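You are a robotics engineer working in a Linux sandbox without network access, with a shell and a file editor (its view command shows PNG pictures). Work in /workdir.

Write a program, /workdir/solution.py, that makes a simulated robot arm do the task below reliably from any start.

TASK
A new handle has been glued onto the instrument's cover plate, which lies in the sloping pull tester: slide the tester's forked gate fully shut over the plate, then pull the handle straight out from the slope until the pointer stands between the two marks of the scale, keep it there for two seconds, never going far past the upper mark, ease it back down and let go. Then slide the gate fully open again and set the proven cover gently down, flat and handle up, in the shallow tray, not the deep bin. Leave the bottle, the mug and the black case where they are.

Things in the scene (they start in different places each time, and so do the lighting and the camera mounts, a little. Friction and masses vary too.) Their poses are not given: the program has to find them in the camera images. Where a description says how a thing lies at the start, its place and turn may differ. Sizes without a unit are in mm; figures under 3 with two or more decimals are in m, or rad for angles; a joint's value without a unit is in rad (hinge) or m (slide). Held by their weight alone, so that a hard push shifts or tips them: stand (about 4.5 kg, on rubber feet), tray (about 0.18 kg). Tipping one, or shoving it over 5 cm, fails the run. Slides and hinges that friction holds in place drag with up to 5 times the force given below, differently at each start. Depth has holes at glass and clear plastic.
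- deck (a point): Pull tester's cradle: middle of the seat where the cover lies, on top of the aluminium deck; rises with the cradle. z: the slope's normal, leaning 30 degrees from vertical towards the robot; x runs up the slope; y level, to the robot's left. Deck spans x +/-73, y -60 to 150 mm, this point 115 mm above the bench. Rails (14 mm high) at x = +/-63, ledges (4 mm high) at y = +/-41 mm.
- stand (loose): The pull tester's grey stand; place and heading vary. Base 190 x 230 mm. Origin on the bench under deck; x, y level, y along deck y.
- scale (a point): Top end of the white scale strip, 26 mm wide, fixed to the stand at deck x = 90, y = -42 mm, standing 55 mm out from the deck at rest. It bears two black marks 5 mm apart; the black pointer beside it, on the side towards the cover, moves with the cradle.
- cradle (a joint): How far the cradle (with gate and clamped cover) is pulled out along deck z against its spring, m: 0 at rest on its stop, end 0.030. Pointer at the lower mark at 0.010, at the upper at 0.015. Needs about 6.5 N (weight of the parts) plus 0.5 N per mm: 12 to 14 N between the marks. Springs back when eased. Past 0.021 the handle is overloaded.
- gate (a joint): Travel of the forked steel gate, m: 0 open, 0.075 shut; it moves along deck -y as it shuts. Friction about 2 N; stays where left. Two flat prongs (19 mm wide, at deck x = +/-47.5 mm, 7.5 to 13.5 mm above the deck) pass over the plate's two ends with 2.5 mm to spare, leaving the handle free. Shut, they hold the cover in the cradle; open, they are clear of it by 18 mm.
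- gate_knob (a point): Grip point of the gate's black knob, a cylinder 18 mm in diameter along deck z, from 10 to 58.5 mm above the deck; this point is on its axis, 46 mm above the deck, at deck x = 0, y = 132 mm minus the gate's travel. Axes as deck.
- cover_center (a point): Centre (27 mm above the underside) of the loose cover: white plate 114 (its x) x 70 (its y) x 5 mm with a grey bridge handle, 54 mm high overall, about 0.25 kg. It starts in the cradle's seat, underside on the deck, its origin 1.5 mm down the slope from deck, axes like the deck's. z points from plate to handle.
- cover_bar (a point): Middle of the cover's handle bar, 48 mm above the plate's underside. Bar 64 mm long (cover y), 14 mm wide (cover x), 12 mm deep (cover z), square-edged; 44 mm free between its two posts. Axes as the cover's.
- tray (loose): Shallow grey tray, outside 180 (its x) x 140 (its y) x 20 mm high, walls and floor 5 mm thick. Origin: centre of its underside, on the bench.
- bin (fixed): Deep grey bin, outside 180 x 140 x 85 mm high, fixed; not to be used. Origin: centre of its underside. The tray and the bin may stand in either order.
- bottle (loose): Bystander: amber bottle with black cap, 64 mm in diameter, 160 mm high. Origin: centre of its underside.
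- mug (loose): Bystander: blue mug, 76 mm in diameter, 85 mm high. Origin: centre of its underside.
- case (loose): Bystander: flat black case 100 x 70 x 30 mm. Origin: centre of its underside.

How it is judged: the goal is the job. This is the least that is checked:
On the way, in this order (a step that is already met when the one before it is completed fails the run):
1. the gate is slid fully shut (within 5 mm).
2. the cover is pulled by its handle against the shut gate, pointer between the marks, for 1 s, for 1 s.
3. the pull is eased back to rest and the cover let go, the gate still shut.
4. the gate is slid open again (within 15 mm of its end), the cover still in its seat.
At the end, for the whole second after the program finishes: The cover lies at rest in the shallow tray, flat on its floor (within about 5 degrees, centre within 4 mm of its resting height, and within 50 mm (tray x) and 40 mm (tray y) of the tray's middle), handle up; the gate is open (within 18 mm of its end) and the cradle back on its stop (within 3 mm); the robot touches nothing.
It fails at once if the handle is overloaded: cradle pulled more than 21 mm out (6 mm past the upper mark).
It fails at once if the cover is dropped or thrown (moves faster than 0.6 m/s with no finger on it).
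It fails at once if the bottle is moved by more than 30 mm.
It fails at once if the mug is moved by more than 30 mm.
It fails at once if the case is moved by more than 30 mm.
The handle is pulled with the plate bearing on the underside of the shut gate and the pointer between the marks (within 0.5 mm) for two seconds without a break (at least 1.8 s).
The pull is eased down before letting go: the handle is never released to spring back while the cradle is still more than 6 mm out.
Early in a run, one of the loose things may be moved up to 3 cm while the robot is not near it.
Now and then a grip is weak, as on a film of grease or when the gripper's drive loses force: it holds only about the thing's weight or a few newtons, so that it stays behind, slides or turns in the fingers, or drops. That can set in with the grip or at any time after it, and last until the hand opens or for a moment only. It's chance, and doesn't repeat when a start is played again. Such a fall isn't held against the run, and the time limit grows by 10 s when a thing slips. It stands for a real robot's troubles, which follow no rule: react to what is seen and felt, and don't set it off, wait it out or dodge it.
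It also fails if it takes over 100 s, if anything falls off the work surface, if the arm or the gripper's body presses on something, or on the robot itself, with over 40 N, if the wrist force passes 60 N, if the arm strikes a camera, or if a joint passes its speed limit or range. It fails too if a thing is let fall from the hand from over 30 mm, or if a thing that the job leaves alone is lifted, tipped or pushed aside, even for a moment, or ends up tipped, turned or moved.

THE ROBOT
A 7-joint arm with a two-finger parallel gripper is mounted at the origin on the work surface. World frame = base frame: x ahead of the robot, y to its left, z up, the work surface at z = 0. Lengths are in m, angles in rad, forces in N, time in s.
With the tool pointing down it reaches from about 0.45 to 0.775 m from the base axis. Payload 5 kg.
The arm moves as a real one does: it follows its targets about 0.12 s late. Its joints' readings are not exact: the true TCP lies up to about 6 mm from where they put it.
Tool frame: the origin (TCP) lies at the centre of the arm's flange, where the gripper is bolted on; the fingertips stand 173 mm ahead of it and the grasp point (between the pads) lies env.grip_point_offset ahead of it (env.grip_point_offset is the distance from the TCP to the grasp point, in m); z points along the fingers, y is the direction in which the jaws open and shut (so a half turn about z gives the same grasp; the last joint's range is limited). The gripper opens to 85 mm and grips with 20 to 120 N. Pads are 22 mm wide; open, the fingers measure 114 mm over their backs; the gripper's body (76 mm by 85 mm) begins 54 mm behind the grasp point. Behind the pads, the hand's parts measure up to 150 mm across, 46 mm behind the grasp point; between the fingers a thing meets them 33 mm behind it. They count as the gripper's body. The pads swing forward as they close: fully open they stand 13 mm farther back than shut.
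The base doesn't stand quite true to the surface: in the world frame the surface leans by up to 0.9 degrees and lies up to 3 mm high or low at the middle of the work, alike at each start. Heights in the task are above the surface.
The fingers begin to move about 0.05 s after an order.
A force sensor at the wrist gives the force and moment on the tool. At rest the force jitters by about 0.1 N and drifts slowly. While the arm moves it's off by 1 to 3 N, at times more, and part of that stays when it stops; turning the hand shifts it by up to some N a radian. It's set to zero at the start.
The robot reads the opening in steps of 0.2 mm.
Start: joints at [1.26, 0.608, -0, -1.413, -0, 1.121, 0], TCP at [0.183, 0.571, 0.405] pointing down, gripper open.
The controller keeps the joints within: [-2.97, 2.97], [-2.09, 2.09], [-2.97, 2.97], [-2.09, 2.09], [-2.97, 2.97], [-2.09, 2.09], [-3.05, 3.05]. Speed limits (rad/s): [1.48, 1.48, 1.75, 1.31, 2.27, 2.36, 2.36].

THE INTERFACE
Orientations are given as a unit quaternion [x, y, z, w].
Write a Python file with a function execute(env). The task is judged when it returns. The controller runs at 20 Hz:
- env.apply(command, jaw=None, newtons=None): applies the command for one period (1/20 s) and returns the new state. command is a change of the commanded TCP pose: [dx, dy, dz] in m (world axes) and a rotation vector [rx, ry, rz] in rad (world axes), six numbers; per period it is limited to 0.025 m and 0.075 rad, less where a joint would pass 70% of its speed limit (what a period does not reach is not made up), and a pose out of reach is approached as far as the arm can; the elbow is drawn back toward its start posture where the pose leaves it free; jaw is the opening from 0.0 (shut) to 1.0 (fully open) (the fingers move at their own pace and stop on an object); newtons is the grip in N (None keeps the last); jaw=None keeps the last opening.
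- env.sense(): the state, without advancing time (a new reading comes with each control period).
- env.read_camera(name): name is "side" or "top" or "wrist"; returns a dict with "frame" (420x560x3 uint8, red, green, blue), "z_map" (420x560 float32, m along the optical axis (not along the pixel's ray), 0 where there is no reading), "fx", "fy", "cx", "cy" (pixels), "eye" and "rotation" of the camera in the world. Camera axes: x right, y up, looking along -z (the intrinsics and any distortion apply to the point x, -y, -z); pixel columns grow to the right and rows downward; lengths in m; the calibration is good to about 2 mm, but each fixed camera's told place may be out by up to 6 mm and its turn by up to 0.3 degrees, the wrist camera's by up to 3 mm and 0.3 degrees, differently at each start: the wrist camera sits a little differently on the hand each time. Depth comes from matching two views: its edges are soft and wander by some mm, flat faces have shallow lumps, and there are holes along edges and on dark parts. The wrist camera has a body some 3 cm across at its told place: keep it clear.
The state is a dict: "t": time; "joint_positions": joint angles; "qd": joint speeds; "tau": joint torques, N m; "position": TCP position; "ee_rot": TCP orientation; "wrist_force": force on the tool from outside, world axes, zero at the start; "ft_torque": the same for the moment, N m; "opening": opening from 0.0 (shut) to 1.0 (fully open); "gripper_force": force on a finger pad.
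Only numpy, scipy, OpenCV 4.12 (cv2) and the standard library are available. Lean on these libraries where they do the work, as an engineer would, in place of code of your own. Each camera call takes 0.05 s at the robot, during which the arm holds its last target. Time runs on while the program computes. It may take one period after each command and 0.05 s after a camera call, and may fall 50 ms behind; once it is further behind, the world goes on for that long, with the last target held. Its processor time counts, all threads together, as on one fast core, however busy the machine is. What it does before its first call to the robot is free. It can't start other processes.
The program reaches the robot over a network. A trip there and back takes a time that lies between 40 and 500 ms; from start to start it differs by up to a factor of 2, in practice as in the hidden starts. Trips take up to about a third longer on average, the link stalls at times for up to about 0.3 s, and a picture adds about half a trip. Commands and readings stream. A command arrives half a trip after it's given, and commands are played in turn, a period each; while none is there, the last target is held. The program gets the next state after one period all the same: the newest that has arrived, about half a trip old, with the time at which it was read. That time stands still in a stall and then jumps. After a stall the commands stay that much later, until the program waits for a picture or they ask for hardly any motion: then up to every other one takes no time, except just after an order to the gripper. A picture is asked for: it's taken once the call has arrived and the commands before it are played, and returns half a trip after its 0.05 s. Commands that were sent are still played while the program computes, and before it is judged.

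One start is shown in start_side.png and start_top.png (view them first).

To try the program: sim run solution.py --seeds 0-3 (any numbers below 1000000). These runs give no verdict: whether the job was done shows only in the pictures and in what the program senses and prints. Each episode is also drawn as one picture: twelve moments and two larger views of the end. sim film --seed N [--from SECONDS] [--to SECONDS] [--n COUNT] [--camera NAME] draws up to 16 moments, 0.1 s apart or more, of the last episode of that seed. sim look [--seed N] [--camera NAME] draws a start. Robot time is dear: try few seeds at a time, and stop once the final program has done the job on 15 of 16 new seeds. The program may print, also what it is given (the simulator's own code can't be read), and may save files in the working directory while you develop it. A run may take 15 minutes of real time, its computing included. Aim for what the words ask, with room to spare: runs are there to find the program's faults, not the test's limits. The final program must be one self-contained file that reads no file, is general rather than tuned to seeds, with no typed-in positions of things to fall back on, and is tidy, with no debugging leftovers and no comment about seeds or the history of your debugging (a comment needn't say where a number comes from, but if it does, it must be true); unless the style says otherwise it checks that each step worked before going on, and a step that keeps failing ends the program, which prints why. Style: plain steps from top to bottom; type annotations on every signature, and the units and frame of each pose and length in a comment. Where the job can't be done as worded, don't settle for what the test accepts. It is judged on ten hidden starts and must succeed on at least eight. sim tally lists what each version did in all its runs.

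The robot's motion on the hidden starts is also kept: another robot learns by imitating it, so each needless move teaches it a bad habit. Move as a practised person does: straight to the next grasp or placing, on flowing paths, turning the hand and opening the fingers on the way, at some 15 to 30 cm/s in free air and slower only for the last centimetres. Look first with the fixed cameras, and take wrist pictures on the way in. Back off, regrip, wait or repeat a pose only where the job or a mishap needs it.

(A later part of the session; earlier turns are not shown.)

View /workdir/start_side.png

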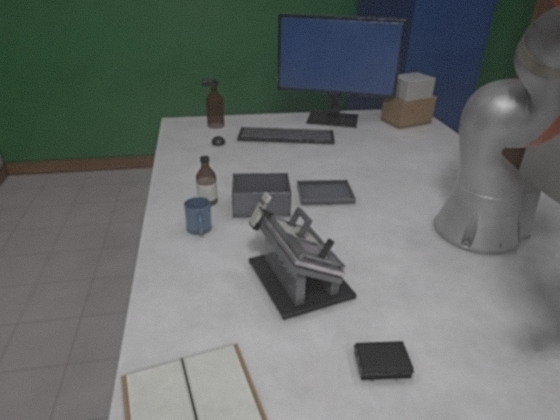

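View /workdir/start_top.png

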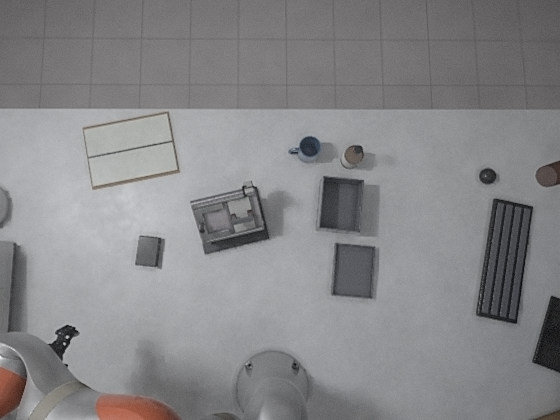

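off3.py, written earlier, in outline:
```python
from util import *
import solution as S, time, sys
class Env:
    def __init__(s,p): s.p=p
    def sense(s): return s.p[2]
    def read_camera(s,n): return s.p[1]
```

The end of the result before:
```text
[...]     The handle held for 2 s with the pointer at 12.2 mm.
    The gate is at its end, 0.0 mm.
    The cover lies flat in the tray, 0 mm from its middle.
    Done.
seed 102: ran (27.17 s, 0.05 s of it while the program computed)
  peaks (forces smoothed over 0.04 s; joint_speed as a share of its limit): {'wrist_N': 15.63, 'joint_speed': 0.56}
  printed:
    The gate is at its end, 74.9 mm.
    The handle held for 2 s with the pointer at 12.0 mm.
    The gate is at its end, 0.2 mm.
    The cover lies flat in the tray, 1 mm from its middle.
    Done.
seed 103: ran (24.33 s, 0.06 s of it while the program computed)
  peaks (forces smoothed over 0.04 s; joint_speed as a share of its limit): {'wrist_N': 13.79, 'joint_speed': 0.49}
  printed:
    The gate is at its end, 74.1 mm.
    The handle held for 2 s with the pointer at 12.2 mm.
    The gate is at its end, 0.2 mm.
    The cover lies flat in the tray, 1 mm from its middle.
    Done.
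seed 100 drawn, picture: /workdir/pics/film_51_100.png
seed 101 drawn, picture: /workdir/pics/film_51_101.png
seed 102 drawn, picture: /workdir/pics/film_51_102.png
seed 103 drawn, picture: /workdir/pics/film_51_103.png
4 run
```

```bash
cd /workdir; sim run solution.py --seeds 104-109; python3 - <<'E'
from off3 import *
out=[]
for seed in (10,12,17):
    log,pics=pickle.load(open(f'data/r{seed}.pkl','rb')); W=[p for p in pics if p[0]=='wrist']
    k=2 if seed!=17 else 3
    out.append(np.hstack([cv2.resize(W[i][1]['frame'][225:325,400:520,::-1],None,fx=5,fy=5,interpolation=cv2.INTER_CUBIC) for i in (k,k+1,k+2)]))
cv2.imwrite('pics/a.png',np.vstack(out))
E
```

View /workdir/pics/a.png

```text
seed 104: ran (24.48 s, 0.12 s of it while the program computed)
  peaks (forces smoothed over 0.04 s; joint_speed as a share of its limit): {'wrist_N': 13.08, 'joint_speed': 0.53}
  printed:
    The gate is at its end, 75.0 mm.
    The handle held for 2 s with the pointer at 12.2 mm.
    The gate is at its end, 0.1 mm.
    The cover lies flat in the tray, 1 mm from its middle.
    Done.
seed 105: ran (22.82 s, 0.12 s of it while the program computed)
  peaks (forces smoothed over 0.04 s; joint_speed as a share of its limit): {'wrist_N': 12.88, 'joint_speed': 0.42}
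  printed:
    The gate is at its end, 75.0 mm.
    The handle held for 2 s with the pointer at 12.2 mm.
    The gate is at its end, 0.1 mm.
    The cover lies flat in the tray, 1 mm from its middle.
    Done.
seed 106: ran (24.72 s, 0.28 s of it while the program computed)
  peaks (forces smoothed over 0.04 s; joint_speed as a share of its limit): {'wrist_N': 14.0, 'joint_speed': 0.45}
  printed:
    The gate is at its end, 75.0 mm.
    The handle held for 2 s with the pointer at 12.2 mm.
    The gate is at its end, 0.1 mm.
    The cover lies flat in the tray, 1 mm from its middle.
    Done.
seed 107: ran (30.91 s, 0.12 s of it while the program computed)
  peaks (forces smoothed over 0.04 s; joint_speed as a share of its limit): {'wrist_N': 22.04, 'joint_speed': 0.7}
  printed:
    The gate is at its end, 75.0 mm.
    The handle held for 2 s with the pointer at 12.2 mm.
    The gate is at its end, 0.0 mm.
    The cover slipped from the fingers: looking for it.
    The cover lies flat in the tray, 0 mm from its middle.
    Done.
seed 108: ran (26.99 s, 0.11 s of it while the program computed)
  peaks (forces smoothed over 0.04 s; joint_speed as a share of its limit): {'wrist_N': 17.02, 'joint_speed': 0.5}
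  printed:
    The gate is at its end, 75.0 mm.
    The handle held for 2 s with the pointer at 12.2 mm.
    The gate is at its end, 0.1 mm.
    The cover lies flat in the tray, 0 mm from its middle.
    Done.
seed 109: ran (24.48 s)
  peaks (forces smoothed over 0.04 s; joint_speed as a share of its limit): {'wrist_N': 13.05, 'joint_speed': 0.5}
  printed:
    The gate is at its end, 75.0 mm.
    The handle held for 2 s with the pointer at 12.2 mm.
    The gate is at its end, 0.0 mm.
    The cover lies flat in the tray, 1 mm from its middle.
    Done.
seed 104 drawn, picture: /workdir/pics/film_57_104.png
seed 105 drawn, picture: /workdir/pics/film_57_105.png
seed 106 drawn, picture: /workdir/pics/film_57_106.png
seed 107 drawn, picture: /workdir/pics/film_57_107.png
seed 108 drawn, picture: /workdir/pics/film_57_108.png
seed 109 drawn, picture: /workdir/pics/film_57_109.png
6 run
```

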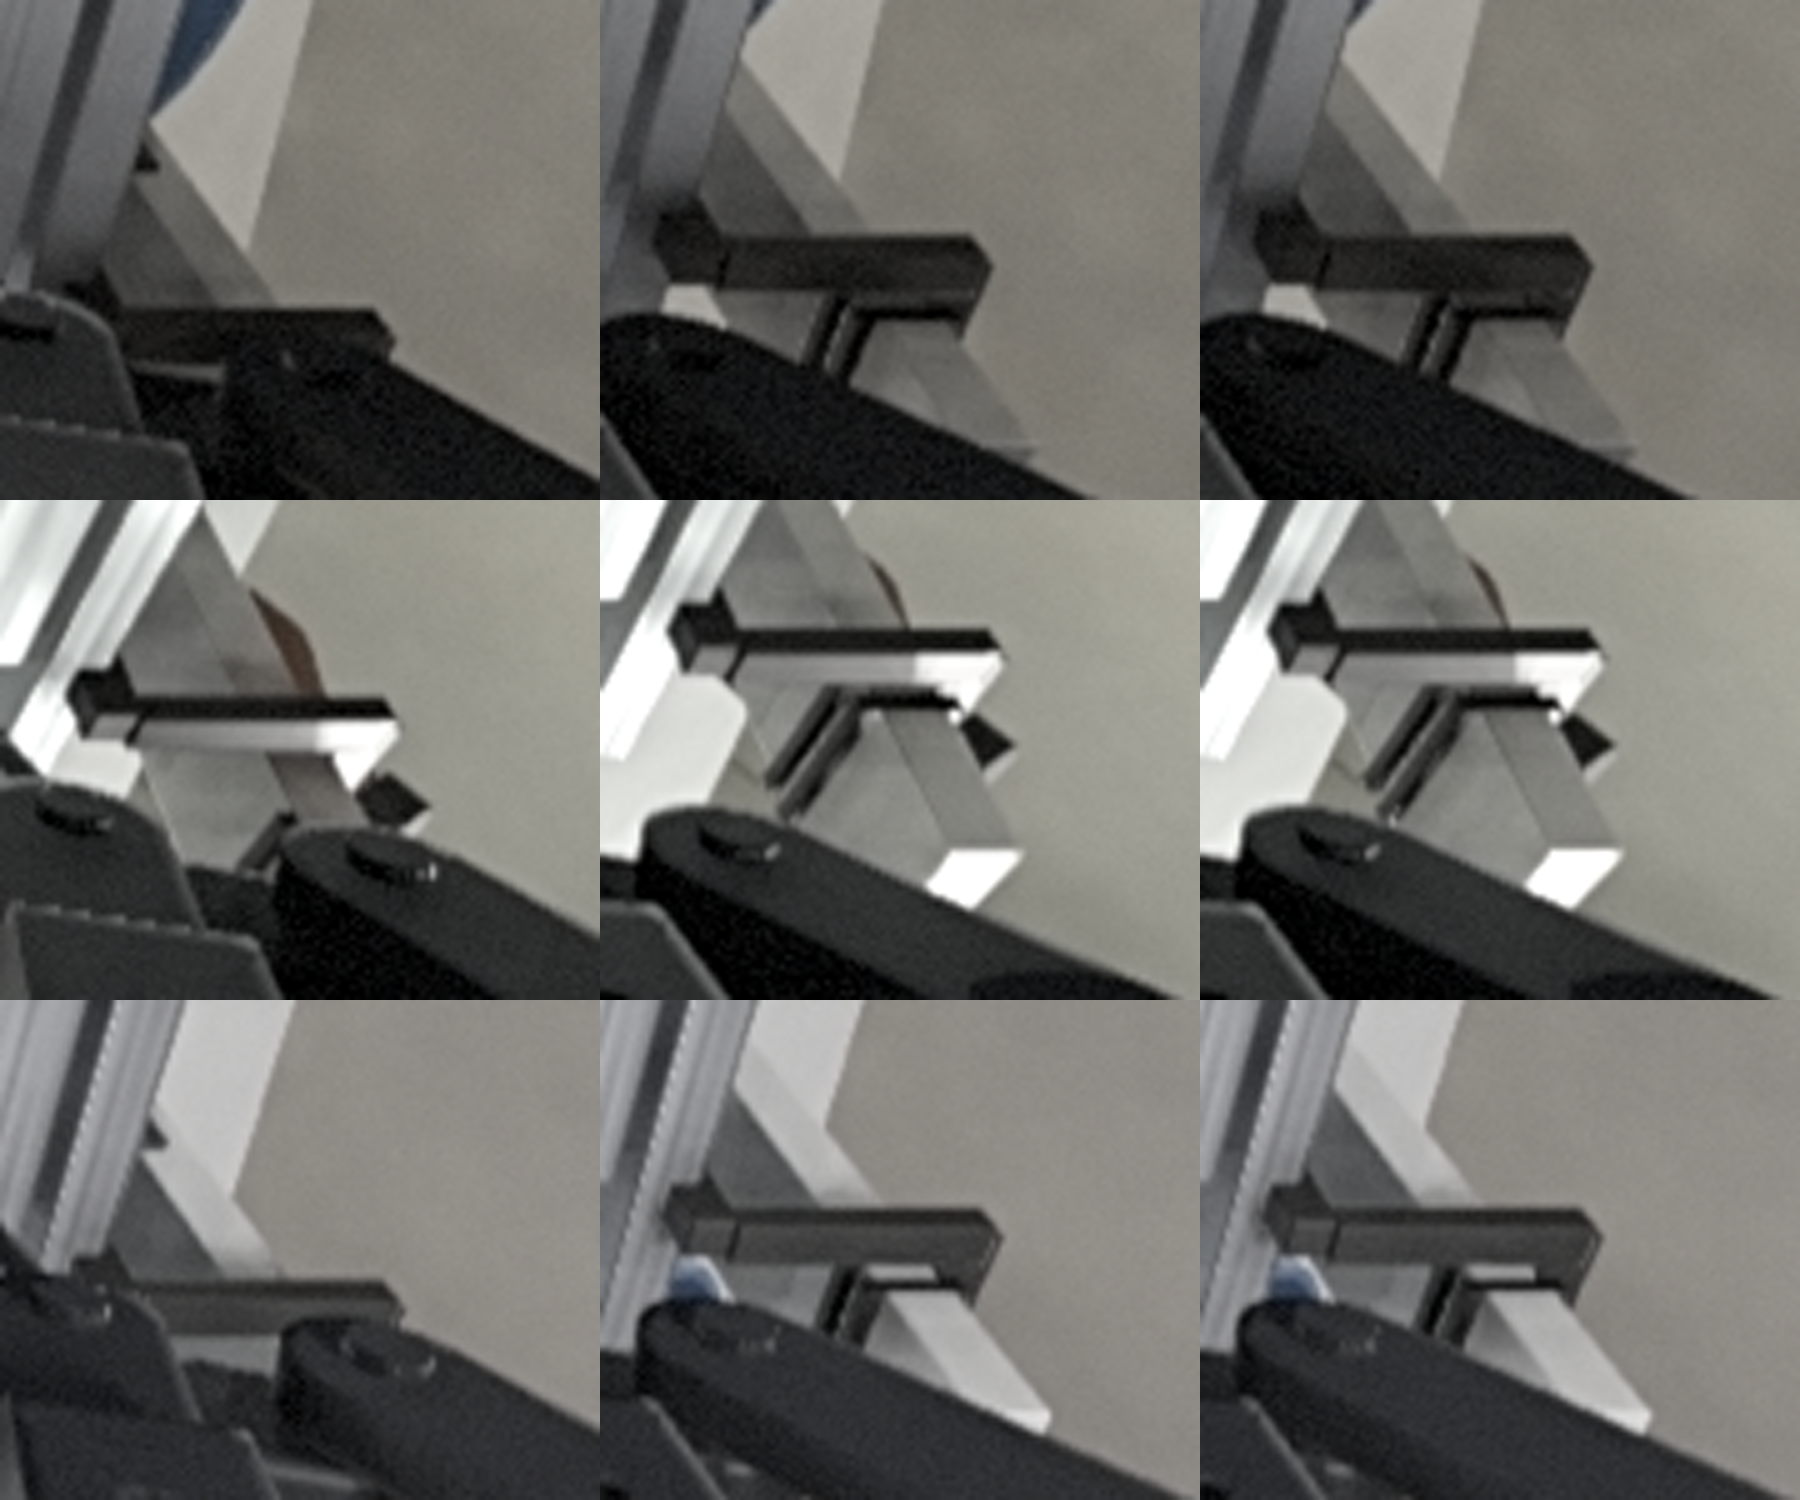

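```bash
cd /workdir; sim film --seed 107 --from 17 --to 27.5 --n 16 --camera side; sim film --seed 107 --from 17 --to 27.5 --n 16 --camera wrist; ls -t pics | head -3
```

View /workdir/pics/film_57_107.png

```text
picture: /workdir/pics/part_1_107.png
picture: /workdir/pics/part_2_107.png
part_2_107.png
part_1_107.png
a.png
```

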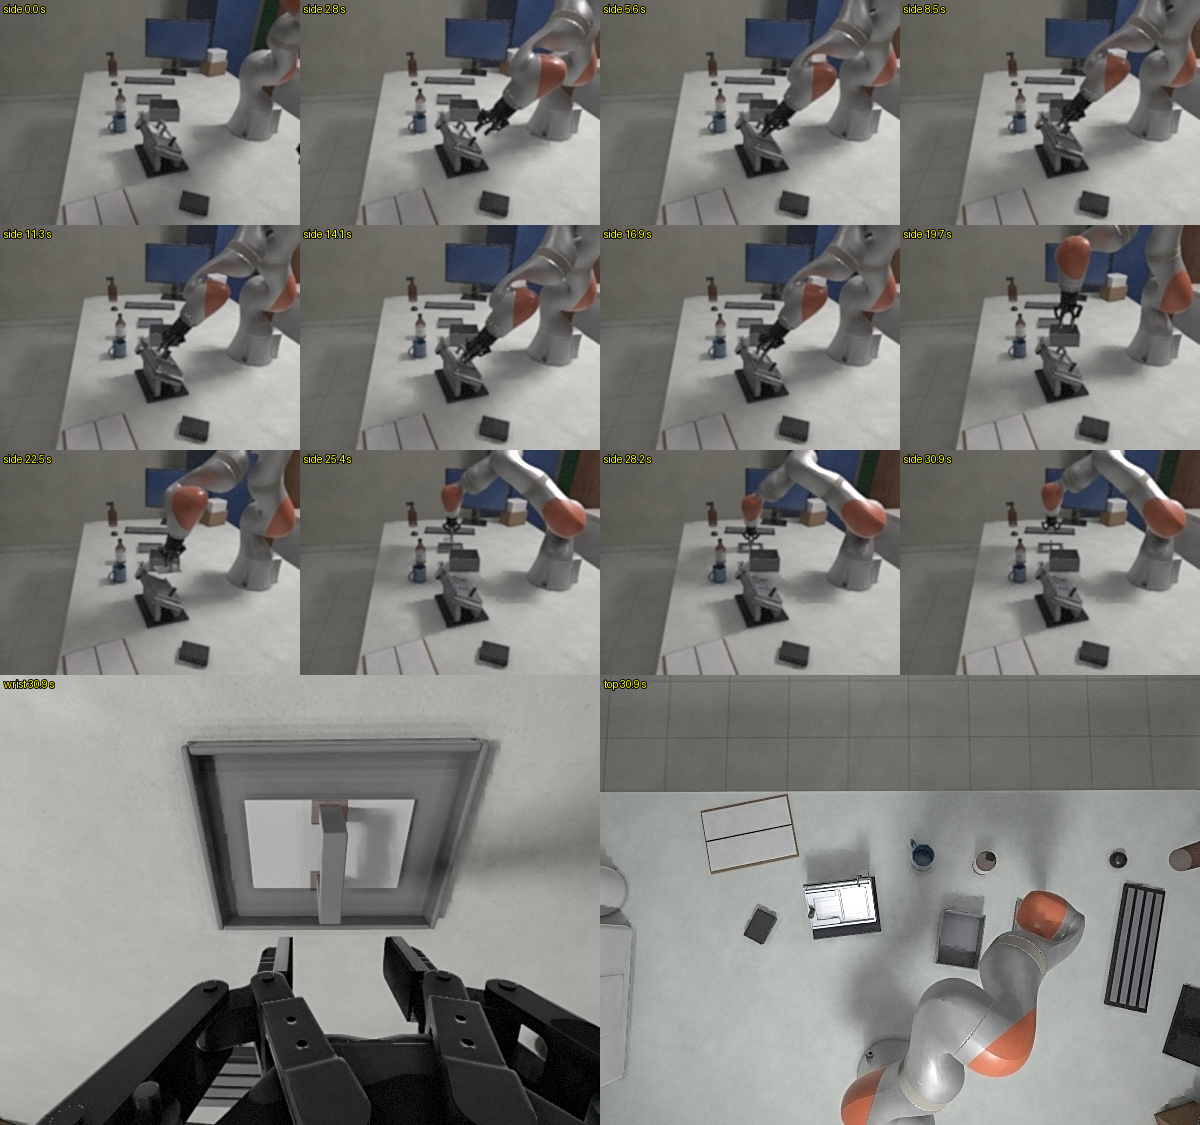

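View /workdir/pics/part_2_107.png

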